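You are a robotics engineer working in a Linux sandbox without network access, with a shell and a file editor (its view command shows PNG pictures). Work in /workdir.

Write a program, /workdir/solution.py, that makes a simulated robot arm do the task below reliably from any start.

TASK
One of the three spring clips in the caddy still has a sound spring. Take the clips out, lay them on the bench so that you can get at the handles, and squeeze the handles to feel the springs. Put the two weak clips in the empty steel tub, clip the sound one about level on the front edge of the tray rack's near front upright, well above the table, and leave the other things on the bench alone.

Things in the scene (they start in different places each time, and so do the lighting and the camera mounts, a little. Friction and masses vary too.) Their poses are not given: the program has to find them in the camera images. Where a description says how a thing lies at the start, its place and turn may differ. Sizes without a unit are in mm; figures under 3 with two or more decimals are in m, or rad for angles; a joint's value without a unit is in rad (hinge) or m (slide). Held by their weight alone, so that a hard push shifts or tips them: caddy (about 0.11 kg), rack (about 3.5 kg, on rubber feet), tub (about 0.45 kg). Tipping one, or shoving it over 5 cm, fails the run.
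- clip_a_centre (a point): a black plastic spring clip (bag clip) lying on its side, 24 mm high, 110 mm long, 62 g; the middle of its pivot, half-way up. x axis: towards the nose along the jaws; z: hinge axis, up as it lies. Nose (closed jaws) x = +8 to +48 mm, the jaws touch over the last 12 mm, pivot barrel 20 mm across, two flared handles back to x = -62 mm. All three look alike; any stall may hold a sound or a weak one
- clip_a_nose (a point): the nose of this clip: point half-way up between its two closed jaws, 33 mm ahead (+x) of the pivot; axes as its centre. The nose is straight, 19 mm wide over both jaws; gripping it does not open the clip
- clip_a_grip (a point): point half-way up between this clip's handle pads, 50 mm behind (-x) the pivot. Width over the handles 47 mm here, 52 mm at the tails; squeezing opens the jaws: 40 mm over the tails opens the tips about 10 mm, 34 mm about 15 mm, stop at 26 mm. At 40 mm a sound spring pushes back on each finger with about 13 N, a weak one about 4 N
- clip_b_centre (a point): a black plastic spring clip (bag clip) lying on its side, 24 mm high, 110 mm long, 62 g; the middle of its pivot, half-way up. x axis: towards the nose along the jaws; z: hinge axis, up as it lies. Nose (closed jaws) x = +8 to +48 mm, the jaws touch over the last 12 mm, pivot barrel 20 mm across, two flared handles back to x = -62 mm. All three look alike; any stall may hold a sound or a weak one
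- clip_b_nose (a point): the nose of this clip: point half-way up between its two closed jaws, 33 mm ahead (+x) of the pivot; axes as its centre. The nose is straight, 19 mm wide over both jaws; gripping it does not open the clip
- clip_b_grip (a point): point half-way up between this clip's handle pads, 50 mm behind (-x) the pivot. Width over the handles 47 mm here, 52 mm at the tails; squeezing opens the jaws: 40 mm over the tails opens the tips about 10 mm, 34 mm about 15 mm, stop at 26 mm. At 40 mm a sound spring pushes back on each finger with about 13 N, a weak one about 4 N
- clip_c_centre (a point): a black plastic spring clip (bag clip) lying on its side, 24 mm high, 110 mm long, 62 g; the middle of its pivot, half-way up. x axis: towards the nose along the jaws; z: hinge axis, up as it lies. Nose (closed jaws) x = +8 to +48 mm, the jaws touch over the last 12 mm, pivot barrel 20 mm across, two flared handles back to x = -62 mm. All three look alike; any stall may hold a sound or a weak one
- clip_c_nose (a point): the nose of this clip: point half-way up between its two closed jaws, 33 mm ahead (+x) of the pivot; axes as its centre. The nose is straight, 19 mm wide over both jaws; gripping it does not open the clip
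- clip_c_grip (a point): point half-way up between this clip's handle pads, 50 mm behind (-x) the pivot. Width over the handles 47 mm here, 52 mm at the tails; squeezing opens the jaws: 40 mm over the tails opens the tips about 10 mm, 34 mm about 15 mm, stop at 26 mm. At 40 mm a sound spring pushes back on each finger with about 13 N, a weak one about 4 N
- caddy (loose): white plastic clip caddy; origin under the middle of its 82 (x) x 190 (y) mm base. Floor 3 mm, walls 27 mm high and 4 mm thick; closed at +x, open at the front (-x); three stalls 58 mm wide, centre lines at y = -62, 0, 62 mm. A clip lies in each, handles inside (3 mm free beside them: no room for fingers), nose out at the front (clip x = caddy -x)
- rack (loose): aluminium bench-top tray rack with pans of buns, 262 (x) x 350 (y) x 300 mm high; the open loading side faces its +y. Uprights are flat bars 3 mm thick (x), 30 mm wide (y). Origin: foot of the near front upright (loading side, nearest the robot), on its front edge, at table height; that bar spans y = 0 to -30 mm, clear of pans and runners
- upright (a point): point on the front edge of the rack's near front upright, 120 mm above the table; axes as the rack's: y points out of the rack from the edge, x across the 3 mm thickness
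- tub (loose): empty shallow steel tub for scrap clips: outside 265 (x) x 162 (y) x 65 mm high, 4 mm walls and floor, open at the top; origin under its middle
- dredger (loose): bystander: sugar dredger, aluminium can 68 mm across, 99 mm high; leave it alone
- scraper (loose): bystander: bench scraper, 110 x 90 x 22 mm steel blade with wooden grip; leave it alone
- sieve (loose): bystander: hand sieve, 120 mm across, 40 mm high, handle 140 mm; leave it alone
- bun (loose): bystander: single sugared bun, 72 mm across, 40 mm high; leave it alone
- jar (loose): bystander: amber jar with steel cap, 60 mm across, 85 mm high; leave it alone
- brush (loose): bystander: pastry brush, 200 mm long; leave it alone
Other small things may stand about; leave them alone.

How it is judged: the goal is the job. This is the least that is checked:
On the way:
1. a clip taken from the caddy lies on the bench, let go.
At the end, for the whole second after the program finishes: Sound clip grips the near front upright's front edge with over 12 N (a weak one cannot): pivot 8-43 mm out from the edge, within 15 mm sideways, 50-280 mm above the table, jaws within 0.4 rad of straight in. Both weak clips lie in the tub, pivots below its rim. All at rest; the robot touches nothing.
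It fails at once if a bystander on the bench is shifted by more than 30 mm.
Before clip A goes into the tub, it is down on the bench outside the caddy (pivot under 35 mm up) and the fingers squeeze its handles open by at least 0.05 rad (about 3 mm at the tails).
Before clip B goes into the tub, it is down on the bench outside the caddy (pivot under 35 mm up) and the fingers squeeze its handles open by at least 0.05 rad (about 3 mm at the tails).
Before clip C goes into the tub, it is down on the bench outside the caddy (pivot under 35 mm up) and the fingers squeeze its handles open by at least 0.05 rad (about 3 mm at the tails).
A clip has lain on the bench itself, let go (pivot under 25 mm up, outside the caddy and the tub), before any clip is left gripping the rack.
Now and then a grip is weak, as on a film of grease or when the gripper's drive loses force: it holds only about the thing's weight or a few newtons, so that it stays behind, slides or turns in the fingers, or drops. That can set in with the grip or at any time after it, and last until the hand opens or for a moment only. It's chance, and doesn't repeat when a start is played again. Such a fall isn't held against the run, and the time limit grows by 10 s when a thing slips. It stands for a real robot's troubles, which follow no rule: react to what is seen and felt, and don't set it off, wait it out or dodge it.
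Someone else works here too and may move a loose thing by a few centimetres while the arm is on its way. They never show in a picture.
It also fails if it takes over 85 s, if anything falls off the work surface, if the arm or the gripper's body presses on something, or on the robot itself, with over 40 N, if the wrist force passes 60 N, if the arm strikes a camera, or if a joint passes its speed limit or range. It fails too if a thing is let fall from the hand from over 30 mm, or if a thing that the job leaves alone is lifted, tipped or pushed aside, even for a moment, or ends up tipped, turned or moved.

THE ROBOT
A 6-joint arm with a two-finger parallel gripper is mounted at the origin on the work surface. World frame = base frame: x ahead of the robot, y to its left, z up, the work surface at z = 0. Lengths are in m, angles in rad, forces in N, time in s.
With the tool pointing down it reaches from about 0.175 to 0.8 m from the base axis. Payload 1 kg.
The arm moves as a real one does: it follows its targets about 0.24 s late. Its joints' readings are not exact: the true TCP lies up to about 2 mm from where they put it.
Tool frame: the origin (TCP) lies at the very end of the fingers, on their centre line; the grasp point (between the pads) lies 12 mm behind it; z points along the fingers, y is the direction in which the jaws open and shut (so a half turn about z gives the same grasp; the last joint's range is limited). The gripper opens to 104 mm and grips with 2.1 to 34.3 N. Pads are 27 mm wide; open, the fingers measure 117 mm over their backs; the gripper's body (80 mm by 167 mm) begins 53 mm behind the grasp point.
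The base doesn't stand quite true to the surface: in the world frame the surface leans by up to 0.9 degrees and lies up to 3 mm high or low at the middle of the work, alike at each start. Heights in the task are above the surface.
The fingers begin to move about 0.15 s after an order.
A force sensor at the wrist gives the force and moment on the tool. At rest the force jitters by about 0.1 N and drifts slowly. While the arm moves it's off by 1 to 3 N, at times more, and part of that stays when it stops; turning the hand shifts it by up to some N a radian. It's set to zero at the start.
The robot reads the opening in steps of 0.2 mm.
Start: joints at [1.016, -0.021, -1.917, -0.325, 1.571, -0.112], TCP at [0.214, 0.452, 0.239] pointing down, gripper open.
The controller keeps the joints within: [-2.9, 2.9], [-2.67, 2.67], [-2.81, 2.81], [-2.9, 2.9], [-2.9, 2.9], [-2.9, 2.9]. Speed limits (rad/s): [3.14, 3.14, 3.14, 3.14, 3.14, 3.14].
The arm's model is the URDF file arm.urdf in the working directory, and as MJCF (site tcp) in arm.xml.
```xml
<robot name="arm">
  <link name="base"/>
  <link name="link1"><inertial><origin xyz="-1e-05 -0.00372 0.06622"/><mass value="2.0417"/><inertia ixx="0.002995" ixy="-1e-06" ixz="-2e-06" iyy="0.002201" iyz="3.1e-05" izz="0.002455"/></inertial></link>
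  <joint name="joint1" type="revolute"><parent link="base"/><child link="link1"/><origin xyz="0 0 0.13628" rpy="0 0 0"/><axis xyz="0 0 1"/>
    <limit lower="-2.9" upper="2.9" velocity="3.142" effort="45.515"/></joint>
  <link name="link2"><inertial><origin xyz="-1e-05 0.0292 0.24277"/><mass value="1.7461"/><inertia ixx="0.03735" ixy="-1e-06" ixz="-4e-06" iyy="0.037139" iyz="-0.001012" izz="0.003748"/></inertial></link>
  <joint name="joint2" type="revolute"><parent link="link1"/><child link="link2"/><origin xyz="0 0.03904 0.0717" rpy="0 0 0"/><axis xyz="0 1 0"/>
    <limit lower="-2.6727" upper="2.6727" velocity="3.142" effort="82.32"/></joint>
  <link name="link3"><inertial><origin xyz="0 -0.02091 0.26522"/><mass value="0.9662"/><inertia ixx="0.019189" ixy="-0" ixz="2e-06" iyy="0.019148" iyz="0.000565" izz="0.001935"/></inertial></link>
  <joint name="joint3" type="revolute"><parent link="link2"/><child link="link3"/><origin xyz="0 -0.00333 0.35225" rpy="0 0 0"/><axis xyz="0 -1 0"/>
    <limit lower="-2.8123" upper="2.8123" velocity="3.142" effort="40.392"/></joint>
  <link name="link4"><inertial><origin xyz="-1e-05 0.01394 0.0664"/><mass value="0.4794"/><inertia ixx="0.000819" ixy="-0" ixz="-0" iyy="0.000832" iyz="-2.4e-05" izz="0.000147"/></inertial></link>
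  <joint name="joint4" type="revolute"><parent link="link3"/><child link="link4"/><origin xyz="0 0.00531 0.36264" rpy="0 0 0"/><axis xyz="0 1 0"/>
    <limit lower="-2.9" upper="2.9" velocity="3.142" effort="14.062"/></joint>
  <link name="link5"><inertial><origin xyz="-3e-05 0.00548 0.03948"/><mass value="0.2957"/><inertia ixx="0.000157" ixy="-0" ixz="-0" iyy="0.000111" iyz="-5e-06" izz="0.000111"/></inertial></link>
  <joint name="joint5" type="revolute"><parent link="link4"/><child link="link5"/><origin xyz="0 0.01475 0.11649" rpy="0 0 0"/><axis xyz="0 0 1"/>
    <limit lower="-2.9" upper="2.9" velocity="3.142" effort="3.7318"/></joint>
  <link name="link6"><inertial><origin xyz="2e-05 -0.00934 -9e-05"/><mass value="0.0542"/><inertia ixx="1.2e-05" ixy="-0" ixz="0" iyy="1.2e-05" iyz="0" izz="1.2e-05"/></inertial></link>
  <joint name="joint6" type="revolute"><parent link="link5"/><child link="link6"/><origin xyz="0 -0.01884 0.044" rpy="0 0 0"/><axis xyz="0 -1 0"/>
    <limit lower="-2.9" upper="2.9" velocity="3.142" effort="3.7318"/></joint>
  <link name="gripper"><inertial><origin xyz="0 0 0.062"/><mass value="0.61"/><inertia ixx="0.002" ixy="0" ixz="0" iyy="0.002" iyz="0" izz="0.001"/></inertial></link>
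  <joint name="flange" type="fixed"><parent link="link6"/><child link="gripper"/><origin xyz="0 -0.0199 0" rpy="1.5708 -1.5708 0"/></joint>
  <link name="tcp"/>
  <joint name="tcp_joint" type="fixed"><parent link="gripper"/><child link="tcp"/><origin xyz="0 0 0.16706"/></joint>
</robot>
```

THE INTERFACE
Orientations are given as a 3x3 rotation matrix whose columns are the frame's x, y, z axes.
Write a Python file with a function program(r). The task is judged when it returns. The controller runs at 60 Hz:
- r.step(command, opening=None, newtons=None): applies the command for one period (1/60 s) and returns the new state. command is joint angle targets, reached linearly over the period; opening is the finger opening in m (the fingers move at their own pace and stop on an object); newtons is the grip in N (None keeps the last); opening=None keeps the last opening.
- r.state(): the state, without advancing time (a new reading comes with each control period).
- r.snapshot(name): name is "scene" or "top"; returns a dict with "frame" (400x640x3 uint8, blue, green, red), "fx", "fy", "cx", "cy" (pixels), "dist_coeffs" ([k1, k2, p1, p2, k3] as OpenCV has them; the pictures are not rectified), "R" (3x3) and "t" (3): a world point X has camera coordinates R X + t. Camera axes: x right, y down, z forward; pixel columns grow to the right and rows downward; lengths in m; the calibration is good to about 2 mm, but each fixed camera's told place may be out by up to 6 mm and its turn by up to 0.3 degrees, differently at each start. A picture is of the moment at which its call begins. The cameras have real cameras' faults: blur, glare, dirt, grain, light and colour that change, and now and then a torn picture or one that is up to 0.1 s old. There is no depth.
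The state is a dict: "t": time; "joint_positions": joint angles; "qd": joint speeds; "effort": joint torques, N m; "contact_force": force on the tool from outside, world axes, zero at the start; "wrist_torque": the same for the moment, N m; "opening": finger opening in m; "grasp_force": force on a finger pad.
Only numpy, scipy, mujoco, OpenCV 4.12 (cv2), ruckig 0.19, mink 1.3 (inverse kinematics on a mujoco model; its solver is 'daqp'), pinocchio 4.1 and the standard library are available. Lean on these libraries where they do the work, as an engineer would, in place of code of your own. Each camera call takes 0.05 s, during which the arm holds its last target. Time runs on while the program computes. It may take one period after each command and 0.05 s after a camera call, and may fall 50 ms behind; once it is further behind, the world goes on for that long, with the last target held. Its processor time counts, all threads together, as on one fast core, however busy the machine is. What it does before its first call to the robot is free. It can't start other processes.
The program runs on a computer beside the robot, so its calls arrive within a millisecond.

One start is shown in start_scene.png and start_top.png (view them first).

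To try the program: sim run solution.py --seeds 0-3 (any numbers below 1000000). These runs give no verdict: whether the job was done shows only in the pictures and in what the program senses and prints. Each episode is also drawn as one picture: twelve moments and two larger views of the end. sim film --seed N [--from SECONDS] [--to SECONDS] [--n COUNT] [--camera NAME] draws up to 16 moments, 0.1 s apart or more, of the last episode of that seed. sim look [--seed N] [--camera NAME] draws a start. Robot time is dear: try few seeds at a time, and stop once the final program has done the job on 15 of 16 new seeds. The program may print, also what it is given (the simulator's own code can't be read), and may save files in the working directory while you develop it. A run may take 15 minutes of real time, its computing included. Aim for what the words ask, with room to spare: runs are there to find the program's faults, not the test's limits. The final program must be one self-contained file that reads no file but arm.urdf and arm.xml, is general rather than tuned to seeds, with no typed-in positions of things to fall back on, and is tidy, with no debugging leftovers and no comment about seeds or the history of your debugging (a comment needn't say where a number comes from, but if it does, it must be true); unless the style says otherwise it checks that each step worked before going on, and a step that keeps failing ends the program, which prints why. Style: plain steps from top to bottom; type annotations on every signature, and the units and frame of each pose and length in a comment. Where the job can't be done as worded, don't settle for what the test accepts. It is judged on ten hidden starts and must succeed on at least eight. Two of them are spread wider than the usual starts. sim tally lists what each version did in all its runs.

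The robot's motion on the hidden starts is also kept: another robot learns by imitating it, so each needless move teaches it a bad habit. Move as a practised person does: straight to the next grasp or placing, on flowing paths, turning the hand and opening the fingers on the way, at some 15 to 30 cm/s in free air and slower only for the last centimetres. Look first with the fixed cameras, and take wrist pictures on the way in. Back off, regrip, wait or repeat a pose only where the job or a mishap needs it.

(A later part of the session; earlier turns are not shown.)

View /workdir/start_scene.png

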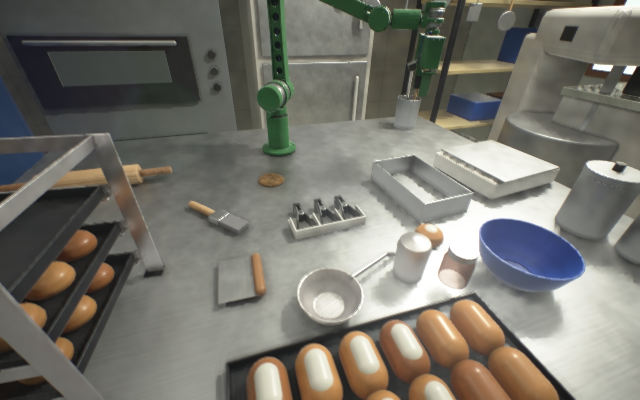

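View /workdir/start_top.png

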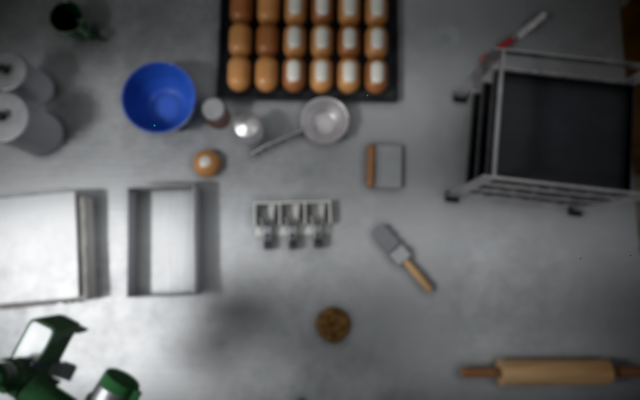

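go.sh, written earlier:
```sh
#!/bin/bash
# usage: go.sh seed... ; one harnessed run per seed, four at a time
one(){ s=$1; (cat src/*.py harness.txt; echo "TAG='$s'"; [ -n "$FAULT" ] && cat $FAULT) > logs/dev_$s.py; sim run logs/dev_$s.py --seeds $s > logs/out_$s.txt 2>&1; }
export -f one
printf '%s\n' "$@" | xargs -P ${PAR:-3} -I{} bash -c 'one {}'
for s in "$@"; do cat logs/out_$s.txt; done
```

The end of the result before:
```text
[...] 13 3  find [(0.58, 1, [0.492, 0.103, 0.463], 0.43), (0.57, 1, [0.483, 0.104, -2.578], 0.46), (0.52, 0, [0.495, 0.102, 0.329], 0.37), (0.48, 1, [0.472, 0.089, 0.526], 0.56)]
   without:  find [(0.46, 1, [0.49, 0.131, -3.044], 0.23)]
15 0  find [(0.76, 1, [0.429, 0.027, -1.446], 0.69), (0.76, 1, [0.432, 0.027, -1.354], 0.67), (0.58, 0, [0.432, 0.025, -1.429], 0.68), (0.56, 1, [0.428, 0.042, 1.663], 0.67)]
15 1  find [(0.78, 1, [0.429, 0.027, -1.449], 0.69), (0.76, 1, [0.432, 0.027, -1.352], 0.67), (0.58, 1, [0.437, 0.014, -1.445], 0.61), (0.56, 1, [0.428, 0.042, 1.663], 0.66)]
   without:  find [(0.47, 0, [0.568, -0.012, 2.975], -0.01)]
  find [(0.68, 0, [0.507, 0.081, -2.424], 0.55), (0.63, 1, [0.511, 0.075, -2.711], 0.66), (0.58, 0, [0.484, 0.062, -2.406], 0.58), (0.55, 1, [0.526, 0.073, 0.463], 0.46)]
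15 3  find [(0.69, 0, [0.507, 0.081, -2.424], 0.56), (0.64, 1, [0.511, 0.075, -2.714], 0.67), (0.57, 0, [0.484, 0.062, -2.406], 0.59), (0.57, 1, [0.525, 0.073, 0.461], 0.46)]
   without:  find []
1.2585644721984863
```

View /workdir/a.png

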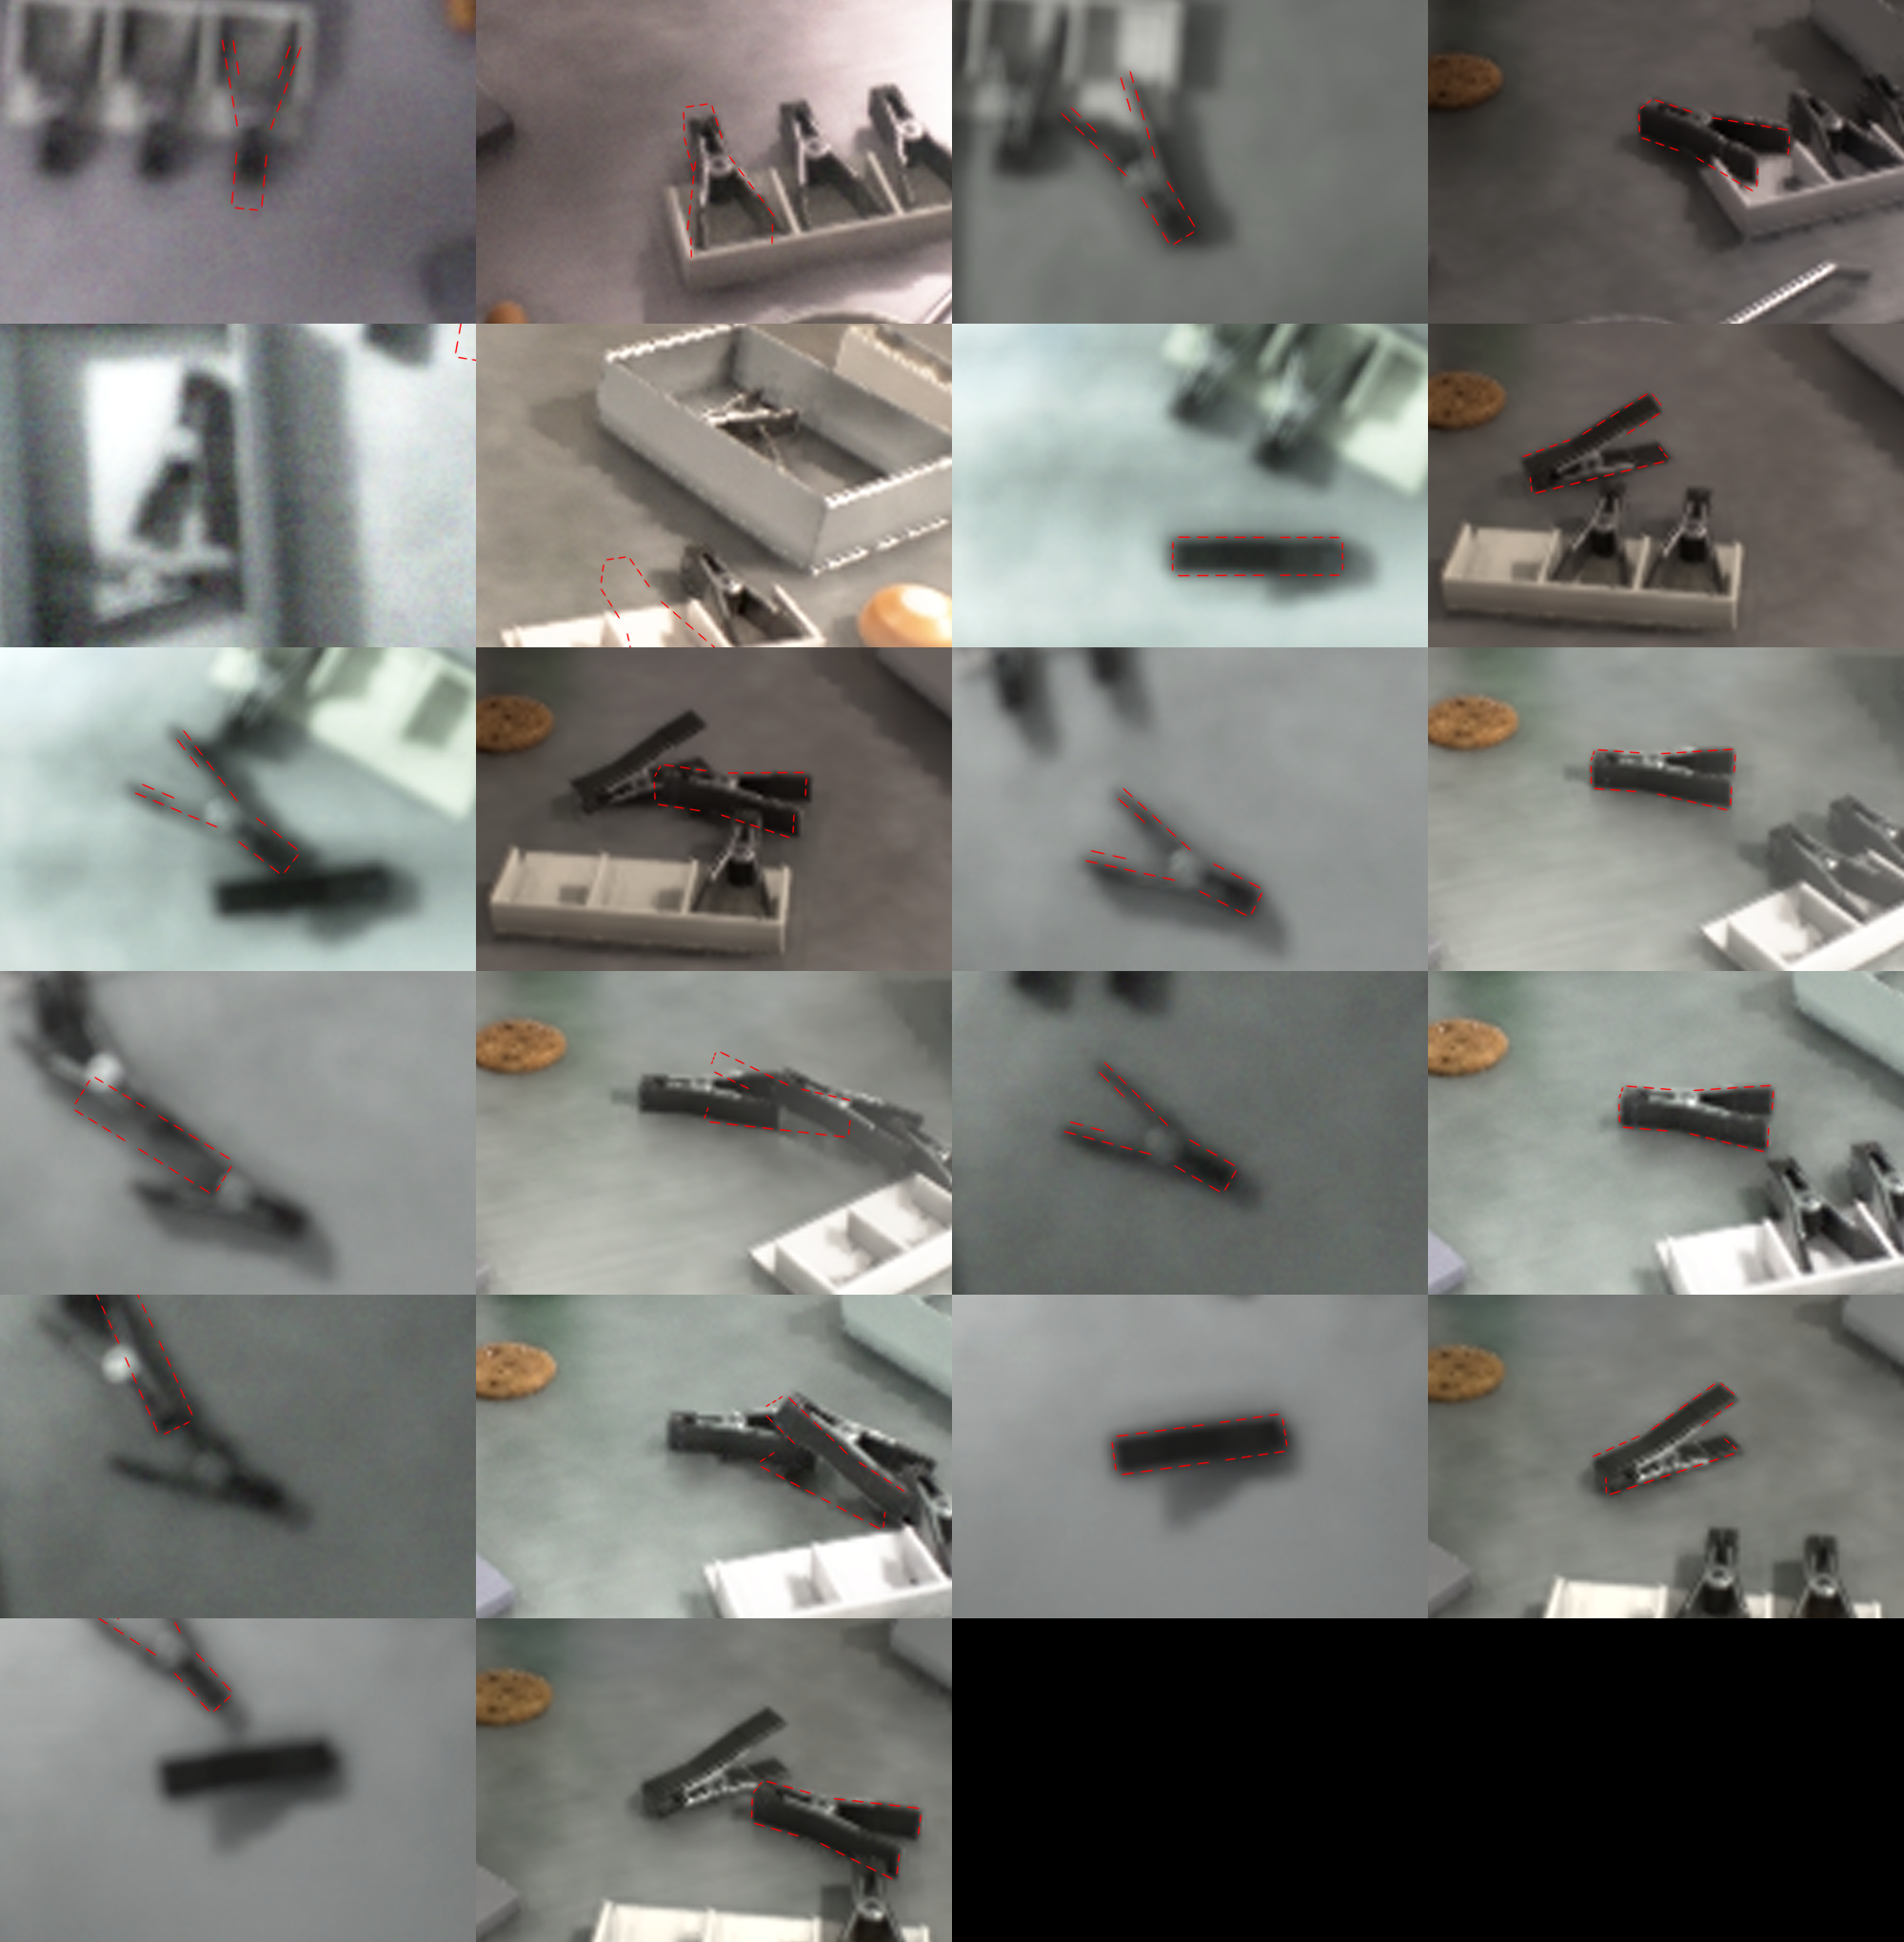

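```bash
cd /workdir && wc -l src/*.py && cat src/00_head.py src/10_vision.py
```

```bash
cd /workdir && cat src/20_arm.py
```

```bash
cd /workdir && cat src/30_world.py
```

```bash
cd /workdir && cat src/40_task.py; cat harness.txt go.sh; ls faults; for f in faults/*; do echo $f; cat $f; done
```

```text
   73 src/00_head.py
  305 src/10_vision.py
  151 src/20_arm.py
  232 src/30_world.py
  504 src/40_task.py
 1265 total
"""Test three spring clips, scrap the two weak ones and clip the sound one on the rack.

Units are m, rad, N and s unless a comment says otherwise. Frames:
  bench: the world frame, leaned and shifted so that the work surface is z = 0.
  pose of a thing: (x, y, yaw) of its own frame in the bench frame.
  pose of the hand: (x, y, z) of the grasp point in the bench frame, yaw of the tool's x axis,
      and pitch about the tool's y axis (0 = fingers straight down).
"""
from __future__ import annotations

import itertools
from collections import deque
from dataclasses import dataclass, field, replace
from functools import cached_property
from typing import Any, Callable, Iterator, Sequence

import cv2
import mink
import mujoco
import numpy as np
from ruckig import InputParameter, Ruckig, Trajectory
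from scipy.linalg import eigh
from scipy.ndimage import binary_opening, gaussian_filter1d
from scipy.spatial.transform import Rotation

cv2.setNumThreads(1)
Array = np.ndarray
Vector = Sequence[float] | Array
X, Y, Z = np.eye(3)

# The bench frame in the world frame (the same at each start), measured by touching the surface.
BENCH_R = Rotation.from_rotvec([-0.005, -0.0125, 0.0]).as_matrix()
BENCH_T = np.array([0.0, 0.0, -0.008])

# Clip: places along its x axis, from the pivot [m], and sizes [m].
NOSE, GRIP, TIP, TAIL = 0.033, -0.050, 0.048, -0.062
CLIP_HEIGHT = 0.024
# Caddy: pivots of the clips in its frame (x, y) [m], and the top of its floor [m].
STALLS = np.array([[-0.027, -0.062], [-0.027, 0.0], [-0.027, 0.062]])
CADDY_FLOOR, TUB_FLOOR = 0.003, 0.004


class Failure(Exception):
    """A step keeps failing, so the job cannot go on."""


def spin(yaw: float) -> Array:
    """Rotation matrix for a turn about z [rad]."""
    c, s = np.cos(yaw), np.sin(yaw)
    return np.array([[c, -s, 0.0], [s, c, 0.0], [0.0, 0.0, 1.0]])


def put(pose: Vector, points: Vector) -> Array:
    """Points [m] in the frame of a thing at `pose` -> bench frame."""
    return np.asarray(points, float) @ spin(pose[2]).T + [pose[0], pose[1], 0.0]


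def within(pose: Vector, points: Vector) -> Array:
    """Points [m] in the bench frame -> frame of a thing at `pose`."""
    return (np.asarray(points, float) - [pose[0], pose[1], 0.0]) @ spin(pose[2])


def wrap(angle: float, period: float = 2 * np.pi) -> float:
    """The equivalent angle nearest to zero [rad]."""
    return (angle + period / 2) % period - period / 2


def tool_axes(hand: Array) -> Array:
    """Tool axes in the bench frame for one hand pose, or for a stack of them."""
    angles = np.stack([hand[..., 3], -hand[..., 4], np.full_like(hand[..., 3], np.pi)], -1)
    return Rotation.from_euler("ZYX", angles).as_matrix()


# ------------------------------------------------------------------------------------------------
# Seeing. A thing is modelled by "marks": short straight pieces of its outline. One row per mark:
# middle [m], half-length vector [m], bright side, the side it is seen from, kind, cameras;
# all in the thing's frame.
# ------------------------------------------------------------------------------------------------
MID, HALF, BRIGHT, FACING, KIND, CAMERAS = slice(0, 3), slice(3, 6), slice(6, 9), slice(9, 12), 12, 13
EDGE, STEP, LINE = range(3)  # edge of either sign, edge with a known bright side, thin bright line
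TOP, SCENE, BOTH = 1, 2, 3
FAINT = 0.02  # relative change of brightness per pixel at which a mark counts half
CAMERA_SD = np.array([0.003] * 3 + [0.0025] * 3)  # error of a camera's told place [m] and turn [rad]


def marks_along(a: Vector, b: Vector, kind: int, cameras: int, bright: Vector = (0, 0, 0),
                facing: Vector = (0, 0, 0), piece: float = 25.0) -> Array:
    """Marks about `piece` long from a to b; all three in mm, in the thing's frame."""
    start, span = np.array(a) / 1000, np.subtract(b, a) / 1000
    n = max(1, round(1000 * np.linalg.norm(span) / piece))
    return np.array([[*start + (i + 0.5) / n * span, *span / (2 * n), *bright, *facing, kind, cameras]
                     for i in range(n)])


def caddy_marks() -> Array:
    """The white comb of wall tops, and the outside of the back wall."""
    marks = [marks_along((39, -93, 27), (39, 93, 27), LINE, TOP, piece=20),
             marks_along((36.5, -91, 27), (36.5, 91, 27), STEP, SCENE, X),
             marks_along((41, -95, 0), (41, 95, 0), EDGE, SCENE)]
    marks += [marks_along((-17, y, 27), (34, y, 27), LINE, BOTH, piece=17) for y in (-93, -31, 31, 93)]
    return np.vstack(marks)


def tub_marks() -> Array:
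    """The rim, and the foot of the walls."""
    marks = []
    for s in (-1, 1):
        marks += [marks_along((-130, s * 79, 64.5), (130, s * 79, 64.5), LINE, BOTH),
                  marks_along((s * 130.5, -79, 64.5), (s * 130.5, 79, 64.5), LINE, BOTH),
                  marks_along((-130, s * 80, 0), (130, s * 80, 0), EDGE, BOTH, facing=s * Y),
                  marks_along((s * 131.5, -79, 0), (s * 131.5, 79, 0), EDGE, SCENE, facing=s * X)]
    return np.vstack(marks)


def rack_marks() -> Array:
    """Top frame, front uprights, runners, pans and feet, as each camera sees them."""
    marks = [marks_along((10, -22, 298), (252, -22, 298), LINE, TOP),
             marks_along((1, -30, 300), (1, -300, 300), LINE, TOP, piece=35),
             marks_along((261, -30, 300), (261, -300, 300), EDGE, TOP, piece=35),
             marks_along((254.5, -60, 215), (254.5, -330, 215), STEP, TOP, X, piece=35),
             marks_along((20, -41.5, 50), (242, -41.5, 50), STEP, TOP, Y, piece=35),
             marks_along((0, 0.2, 15), (0, 0.2, 295), EDGE, SCENE),
             marks_along((1.5, -30, 15), (1.5, -30, 270), EDGE, SCENE),
             marks_along((262, 0.2, 15), (262, 0.2, 295), EDGE, SCENE),
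             marks_along((-1.5, 0, 301.5), (-1.5, -250, 301.5), STEP, SCENE, -Z, piece=35),
             marks_along((260.5, -30, 302), (260.5, -250, 302), STEP, SCENE, -Z, piece=35)]
    for z in (123, 198, 279):
        marks += [marks_along((263, -35, z), (263, -250, z), STEP, SCENE, Z, piece=45),
                  marks_along((263.5, -30, z - 48), (263.5, -30, z - 3), STEP, SCENE, Y)]
    marks += [marks_along((260, -35, z), (260, -250, z), STEP, SCENE, -Z, piece=50) for z in (68, 143, 218)]
    for x in (0, 262):
        marks += [marks_along((x + 12.5, 0, 0), (x + 12.5, -30, 0), STEP, SCENE, X, piece=15),
                  marks_along((x - 12.5, 0, 3), (x - 12.5, -30, 3), STEP, TOP, -X, piece=15),
                  marks_along((x - 10, -0.5, 3), (x + 10, -0.5, 3), STEP, TOP, Y, piece=10)]
    return np.vstack(marks)


def flat_clip_marks() -> Array:
    """The black flanks of a closed clip that lies on its side."""
    marks = []
    flanks = [((48, -9, 0), (48, 9, 0), X)]
    for s in (-1, 1):
        flanks += [((48, s * 9.5, 0), (10, s * 9.5, 0), s * Y), ((-2, s * 10, 0), (-62, s * 26, 0), (0.26, s, 0))]
        marks += [marks_along((-35, s * 12, 22), (-62, s * 19, 22), STEP, TOP, -s * Y, piece=12),
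                  marks_along((-62, s * 24, 3), (-62, s * 24, 23), STEP, SCENE, -X, piece=10),
                  marks_along((48, s * 9, 3), (48, s * 9, 23), STEP, SCENE, X, s * Y, 10)]
    for a, b, out in flanks:
        marks += [marks_along(a + Z, b + Z, STEP, SCENE, -Z, out, 12),
                  marks_along(a + 25 * Z, b + 25 * Z, STEP, SCENE, Z, np.negative(out), 12),
                  marks_along(a + 21 * Z, b + 21 * Z, STEP, TOP, out, piece=12)]
    return np.vstack(marks)


def edgewise_clip_marks() -> Array:
    """The outline of a closed clip that stands on one jaw and one handle, with its hinge level."""
    marks = [marks_along((48, -10, 17), (48, 10, 17), STEP, TOP, X, piece=7),
             marks_along((-59, -10, 51), (-59, 10, 51), STEP, BOTH, -X + Z / 2, piece=7),
             marks_along((-64, -10, 1), (-64, 10, 1), STEP, SCENE, -X, piece=10)]
    for s in (-1, 1):
        for a, b in (((48, s * 12, 19), (6, s * 12, 25)), ((0, s * 12, 26), (-58, s * 12, 51))):
            marks += [marks_along(a, b, STEP, TOP, s * Y, piece=12), marks_along(a, b, STEP, SCENE, Z, -s * Y, 12)]
        marks += [marks_along((-28, s * 12, 34), (-58, s * 12, 47), STEP, SCENE, -Z, s * Y, 12),
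                  marks_along((48, s * 12, 1), (-62, s * 12, 1), STEP, SCENE, -Z, s * Y, 14),
                  marks_along((48, s * 12, 2), (48, s * 12, 18), STEP, SCENE, X, s * Y, 8)]
    return np.vstack(marks)


def hand_marks() -> Array:
    """Edges of the hand's green body, from the grasp point along the tool's axes; "bright" means green."""
    marks = []
    for s in (-1, 1):
        for z, inward in ((-73.5, -Z), (-157, Z)):
            marks += [marks_along((s * 22.5, -76, z), (s * 22.5, 76, z), STEP, SCENE, inward, s * X, 20),
                      marks_along((-18, s * 82.5, z), (18, s * 82.5, z), STEP, SCENE, inward, s * Y, 12)]
        for u in (-1, 1):
            marks += [marks_along((s * 21.5, u * 81.5, -78), (s * 21.5, u * 81.5, -153), STEP, SCENE, -u * Y, s * X),
                      marks_along((u * 21.5, s * 81.5, -78), (u * 21.5, s * 81.5, -153), STEP, SCENE, -u * X, s * Y),
                      marks_along((s * 17.7, u * 40, -159), (s * 17.7, u * 72, -159), STEP, TOP, s * X, piece=8)]
        marks += [marks_along((-14, s * 77, -159), (14, s * 77, -159), STEP, TOP, s * Y, piece=7)]
    return np.vstack(marks)


class Camera:
    """A fixed camera in the bench frame, with an estimate of the error in its told mount."""

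    def __init__(self, name: str, shot: dict[str, Any]) -> None:
        self.name = name
        self.bit, self.blur = (TOP, 1.2) if name == "top" else (SCENE, 0.9)  # blur [pixels]
        self.lens = np.array([[shot["fx"], 0, shot["cx"]], [0, shot["fy"], shot["cy"]], [0, 0, 1.0]])
        self.maps = cv2.initUndistortRectifyMap(self.lens, shot["dist_coeffs"], None, self.lens,
                                                shot["frame"].shape[1::-1], cv2.CV_16SC2)
        self.told_turn = shot["R"] @ BENCH_R
        self.told_eye = -self.told_turn.T @ (shot["t"] + shot["R"] @ BENCH_T)
        self.correct(np.zeros(6))

    def correct(self, error: Array) -> None:
        """Set the mount's error: shift [m] and rotation vector [rad], bench frame."""
        self.error = error
        self.eye = self.told_eye + error[:3]
        self.matrix = self.lens @ self.told_turn @ cv2.Rodrigues(error[3:])[0]

    def project(self, points: Array) -> Array:
        """Points [m, bench frame] -> pixels of the rectified picture."""
        h = (points - self.eye) @ self.matrix.T
        return h[..., :2] / h[..., 2:]


@dataclass
class Matches:
    """Where some marks were found in a picture: each on the line normal . pixel = offset."""
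    camera: Camera
    points: Array  # middles of the marks [m], thing's frame
    normals: Array
    offsets: Array  # [pixels]
    weights: Array  # 0 to 1
    total: int  # how many marks there were, hidden ones included


class View:
    """One rectified picture."""

    def __init__(self, camera: Camera, frame: Array) -> None:
        self.camera = camera
        self.frame = cv2.remap(frame, *camera.maps, cv2.INTER_LINEAR, borderMode=cv2.BORDER_REPLICATE)
        self.grey = cv2.cvtColor(self.frame, cv2.COLOR_BGR2GRAY).astype(np.float32) + 25
        self.green = cv2.transform(self.frame.astype(np.float32), np.array([[-0.5, 1, -0.5]]))

    def brightness(self, points: Array) -> Array:
        """Logarithm of the brightness at points [m, bench frame]."""
        pixels = self.camera.project(points.reshape(-1, points.shape[-2], 3)).astype(np.float32)
        grey = cv2.remap(self.grey, pixels, None, cv2.INTER_LINEAR, borderMode=cv2.BORDER_REPLICATE)
        return np.log(grey).reshape(points.shape[:-1])

    @cached_property
    def clear(self) -> Array:
        """Mask of the pixels that the green arm does not cover."""
        arm = cv2.blur(self.green, (5, 5)) > 0.16 * cv2.blur(self.grey, (5, 5))
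        arm = cv2.morphologyEx(arm.astype(np.uint8), cv2.MORPH_CLOSE, np.ones((15, 15), np.uint8))
        return cv2.dilate(arm, np.ones((7, 7), np.uint8)) == 0

    @cached_property
    def channels(self) -> Array:
        """Evidence (0 to 255) for each kind of mark in 16 directions, spread by one pixel."""
        smooth = cv2.GaussianBlur(np.log(self.grey), (0, 0), self.camera.blur)
        gx, gy = (cv2.Sobel(smooth, -1, *order, scale=1 / 8) for order in ((1, 0), (0, 1)))
        gxx, gxy, gyy = (cv2.Sobel(smooth, -1, *order, scale=1 / 4) for order in ((2, 0), (1, 1), (0, 2)))
        out = np.zeros((3, 16, *smooth.shape), np.uint8)
        for k in range(8):
            c, s = np.float32(np.cos(k * np.pi / 8)), np.float32(np.sin(k * np.pi / 8))
            across, along = c * gx + s * gy, 1.5 * np.abs(c * gy - s * gx)
            bend = c * c * gxx + 2 * c * s * gxy + s * s * gyy
            rising, falling, ridge = (
                cv2.dilate((255 * v / (v + FAINT)).astype(np.uint8), np.ones((3, 3), np.uint8))
                for v in np.maximum([across - along, -across - along, -2 * (bend + np.abs(gxx + gyy - bend))], 0))
            out[STEP, k], out[STEP, k + 8], out[LINE, k::8] = rising, falling, ridge
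            out[EDGE, k::8] = np.maximum(rising, falling)
        return out

    def lay_out(self, marks: Array, pose: Array) -> tuple[Array, Array, Array, Array]:
        """The marks this camera sees, and their middles, half-lengths and normals [pixels]."""
        camera, turn = self.camera, spin(pose[2]).T
        faced = np.sum((camera.eye - put(pose, marks[:, MID])) * (marks[:, FACING] @ turn), 1) >= 0
        marks = marks[faced & (marks[:, CAMERAS].astype(int) & camera.bit > 0)]
        mid = put(pose, marks[:, MID])
        uv = camera.project(mid)
        half = camera.project(mid + marks[:, HALF] @ turn) - uv
        normal = half[:, ::-1] * [1, -1] / (np.linalg.norm(half, axis=1, keepdims=True) + 1e-9)
        bright = camera.project(mid + 1e-3 * marks[:, BRIGHT] @ turn) - uv
        return marks, uv, half, np.where(np.sum(bright * normal, 1, keepdims=True) < 0, -normal, normal)

    def votes(self, marks: Array, pose: Array, shifts: Array) -> Array:
        """Mean evidence (0 to 1) for the thing at `pose` moved by each (x, y) shift [m]."""
        marks, _, _, normal = self.lay_out(marks, pose)
        matrix = self.camera.matrix
        h = (matrix @ (put(pose, marks[:, MID]) - self.camera.eye).T).astype(np.float32)[:, :, None]
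        h = h + (matrix[:, :2] @ shifts.T).astype(np.float32)[:, None, :]
        rows, cols = self.grey.shape
        u = np.clip(h[0] / h[2] + 0.5, 0, cols - 1).astype(np.int32)
        v = np.clip(h[1] / h[2] + 0.5, 0, rows - 1).astype(np.int32)
        direction = np.round(np.arctan2(normal[:, 1], normal[:, 0]) * 8 / np.pi) % 16
        channel = (marks[:, KIND] * 16 + direction).astype(np.int32)[:, None]
        return self.channels.ravel().take((channel * rows + v) * cols + u).mean(0) / 255

    def match(self, marks: Array, pose: Array, reach: float, arm: bool = False) -> Matches:
        """Look up to `reach` pixels to each side of each mark; with `arm`, for edges of green."""
        marks, uv, half, normal = self.lay_out(marks, pose)
        side = np.arange(-reach - 4, reach + 4.1, 0.5)
        across = uv[:, None] + side[:, None] * normal[:, None]
        spots = across[:, :, None] + np.linspace(-1, 1, 7)[:, None] * half[:, None, None]
        spots = spots.reshape(len(uv), -1, 2).astype(np.float32)
        grey, green = (cv2.remap(image, spots, None, cv2.INTER_LINEAR).reshape(len(uv), -1, 7).mean(2)
                       for image in (self.grey, self.green))
        profile = (green if arm else grey) / (grey.mean(1, keepdims=True) + 1e-3)
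        slope = 2 * gaussian_filter1d(profile, 1.6 * self.camera.blur, order=1)
        ridge = -8 * gaussian_filter1d(profile, 2 * self.camera.blur, order=2)
        response = np.choose(marks[:, [KIND]].astype(int), [np.abs(slope), slope, ridge])
        before, peak, after, side = response[:, 7:-9], response[:, 8:-8], response[:, 9:-7], side[8:-8]
        strength = np.where((peak > before) & (peak >= after) & (peak > 0), peak / (np.abs(peak) + FAINT), 0)
        best = np.arange(len(uv)), np.argmax(strength * np.exp(-0.5 * (side / reach) ** 2), 1)
        between = 0.25 * (before - after)[best] / ((before - 2 * peak + after)[best] - 1e-9)
        offsets = np.sum(uv * normal, 1) + side[best[1]] + np.clip(between, -0.5, 0.5)
        seen = np.all((uv > 4) & (uv < np.subtract(self.grey.shape[::-1], 5)), 1)
        if not arm:
            seen[seen] = self.clear[tuple(uv[seen, ::-1].astype(int).T)]
        return Matches(self.camera, marks[seen, MID], normal[seen], offsets[seen], strength[best][seen], len(uv))


def linearise(found: Matches, pose: Array, slack: float) -> tuple[Array, Array, Array, Array]:
    """Misses [pixels], robust weights, and the misses' slopes by the pose and by the camera's error."""
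    camera, points = found.camera, put(pose, found.points)
    h = (points - camera.eye) @ camera.matrix.T
    along = np.sum(h[:, :2] / h[:, 2:] * found.normals, 1)
    slope = (found.normals @ camera.matrix[:2] - along[:, None] * camera.matrix[2]) / h[:, 2:]
    miss = found.offsets - along
    by_pose = np.c_[slope[:, :2], np.cross(points - [*pose[:2], 0], slope)[:, 2]]
    by_camera = np.c_[-slope, np.cross(points - camera.eye, slope)]
    return miss, found.weights / (1 + (miss / slack) ** 2) ** 2, by_pose, by_camera


def fit(views: Sequence[View], marks: Array, pose: Array) -> tuple[Array, float]:
    """Refine a pose that is a few mm out. Also returns how well the marks agree (0 to 1).

    Agreement is taken in the worst direction, since a thing slid along an edge still matches that edge.
    """
    pose = np.array(pose, float)
    for reach in (3.0, 2.0):
        found = [view.match(marks, pose, reach) for view in views]
        for _ in range(2):
            miss, weight, slope, _ = map(np.concatenate, zip(*(linearise(f, pose, reach / 2) for f in found)))
            pose += np.linalg.solve(slope.T * weight @ slope + np.diag([1e4, 1e4, 1e2]), slope.T * weight @ miss)
    ways = slope[:, :2] / (np.linalg.norm(slope[:, :2], axis=1, keepdims=True) + 1e-9)
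    possible = ways.T @ ways + 0.02 * (1 + sum(f.total for f in found)) * np.eye(2)
    return pose, eigh(ways.T * weight @ ways, possible, eigvals_only=True)[0]


def search(views: Sequence[View], marks: Array, centre: Vector, span: Vector, step: Vector,
           count: int = 1) -> list[Array]:
    """The best `count` distinct poses on a grid: `centre` +- `span` by `step`, each (m, m, rad)."""
    xs, ys, yaws = (np.arange(-s, s + 1e-9, d) for s, d in zip(span, step))
    shifts = np.stack(np.meshgrid(xs, ys), -1).reshape(-1, 2)
    score = np.array([sum(view.votes(marks, centre + yaw * Z, shifts) for view in views) for yaw in yaws])
    poses = []
    for _ in range(count):
        i, j = np.unravel_index(np.argmax(score), score.shape)
        poses.append(np.add(centre, [*shifts[j], yaws[i]]))
        score[np.ix_(np.abs(yaws - yaws[i]) < 0.3, np.linalg.norm(shifts - shifts[j], axis=1) < 0.025)] = 0
    return poses


def calibrate(cameras: Sequence[Camera], things: Sequence[tuple[Array, list[Matches]]],
              anchors: Sequence[Matches]) -> list[Array]:
    """Adjust the cameras until they agree on the things, and on the anchors (marks in the bench frame).

    Each thing is a first guess of its pose with its matches; returns the adjusted poses.
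    """
    n = 6 * len(cameras)
    poses = np.array([pose for pose, _ in things])
    groups = [(j, f) for j, (_, found) in enumerate(things) for f in found] + [(None, f) for f in anchors]
    for slack in (10.0, 3.0, 1.5, 1.0):
        prior = np.r_[np.tile(CAMERA_SD ** -2.0, len(cameras)), np.ones(poses.size)]
        normal = np.diag(prior)
        pull = -prior * np.r_[np.ravel([camera.error for camera in cameras]), np.zeros(poses.size)]
        for j, found in groups:
            miss, weight, by_pose, by_camera = linearise(found, np.zeros(3) if j is None else poses[j], slack)
            slope = np.zeros((len(miss), len(prior)))
            k = 6 * cameras.index(found.camera)
            slope[:, k:k + 6] = by_camera
            if j is not None:
                slope[:, n + 3 * j:n + 3 * j + 3] = by_pose
            normal += slope.T * weight @ slope
            pull += slope.T * weight @ miss
        change = np.linalg.solve(normal, pull)
        for camera, delta in zip(cameras, change[:n].reshape(-1, 6)):
            camera.correct(camera.error + delta)
        poses += change[n:].reshape(-1, 3)
    return list(poses)
```

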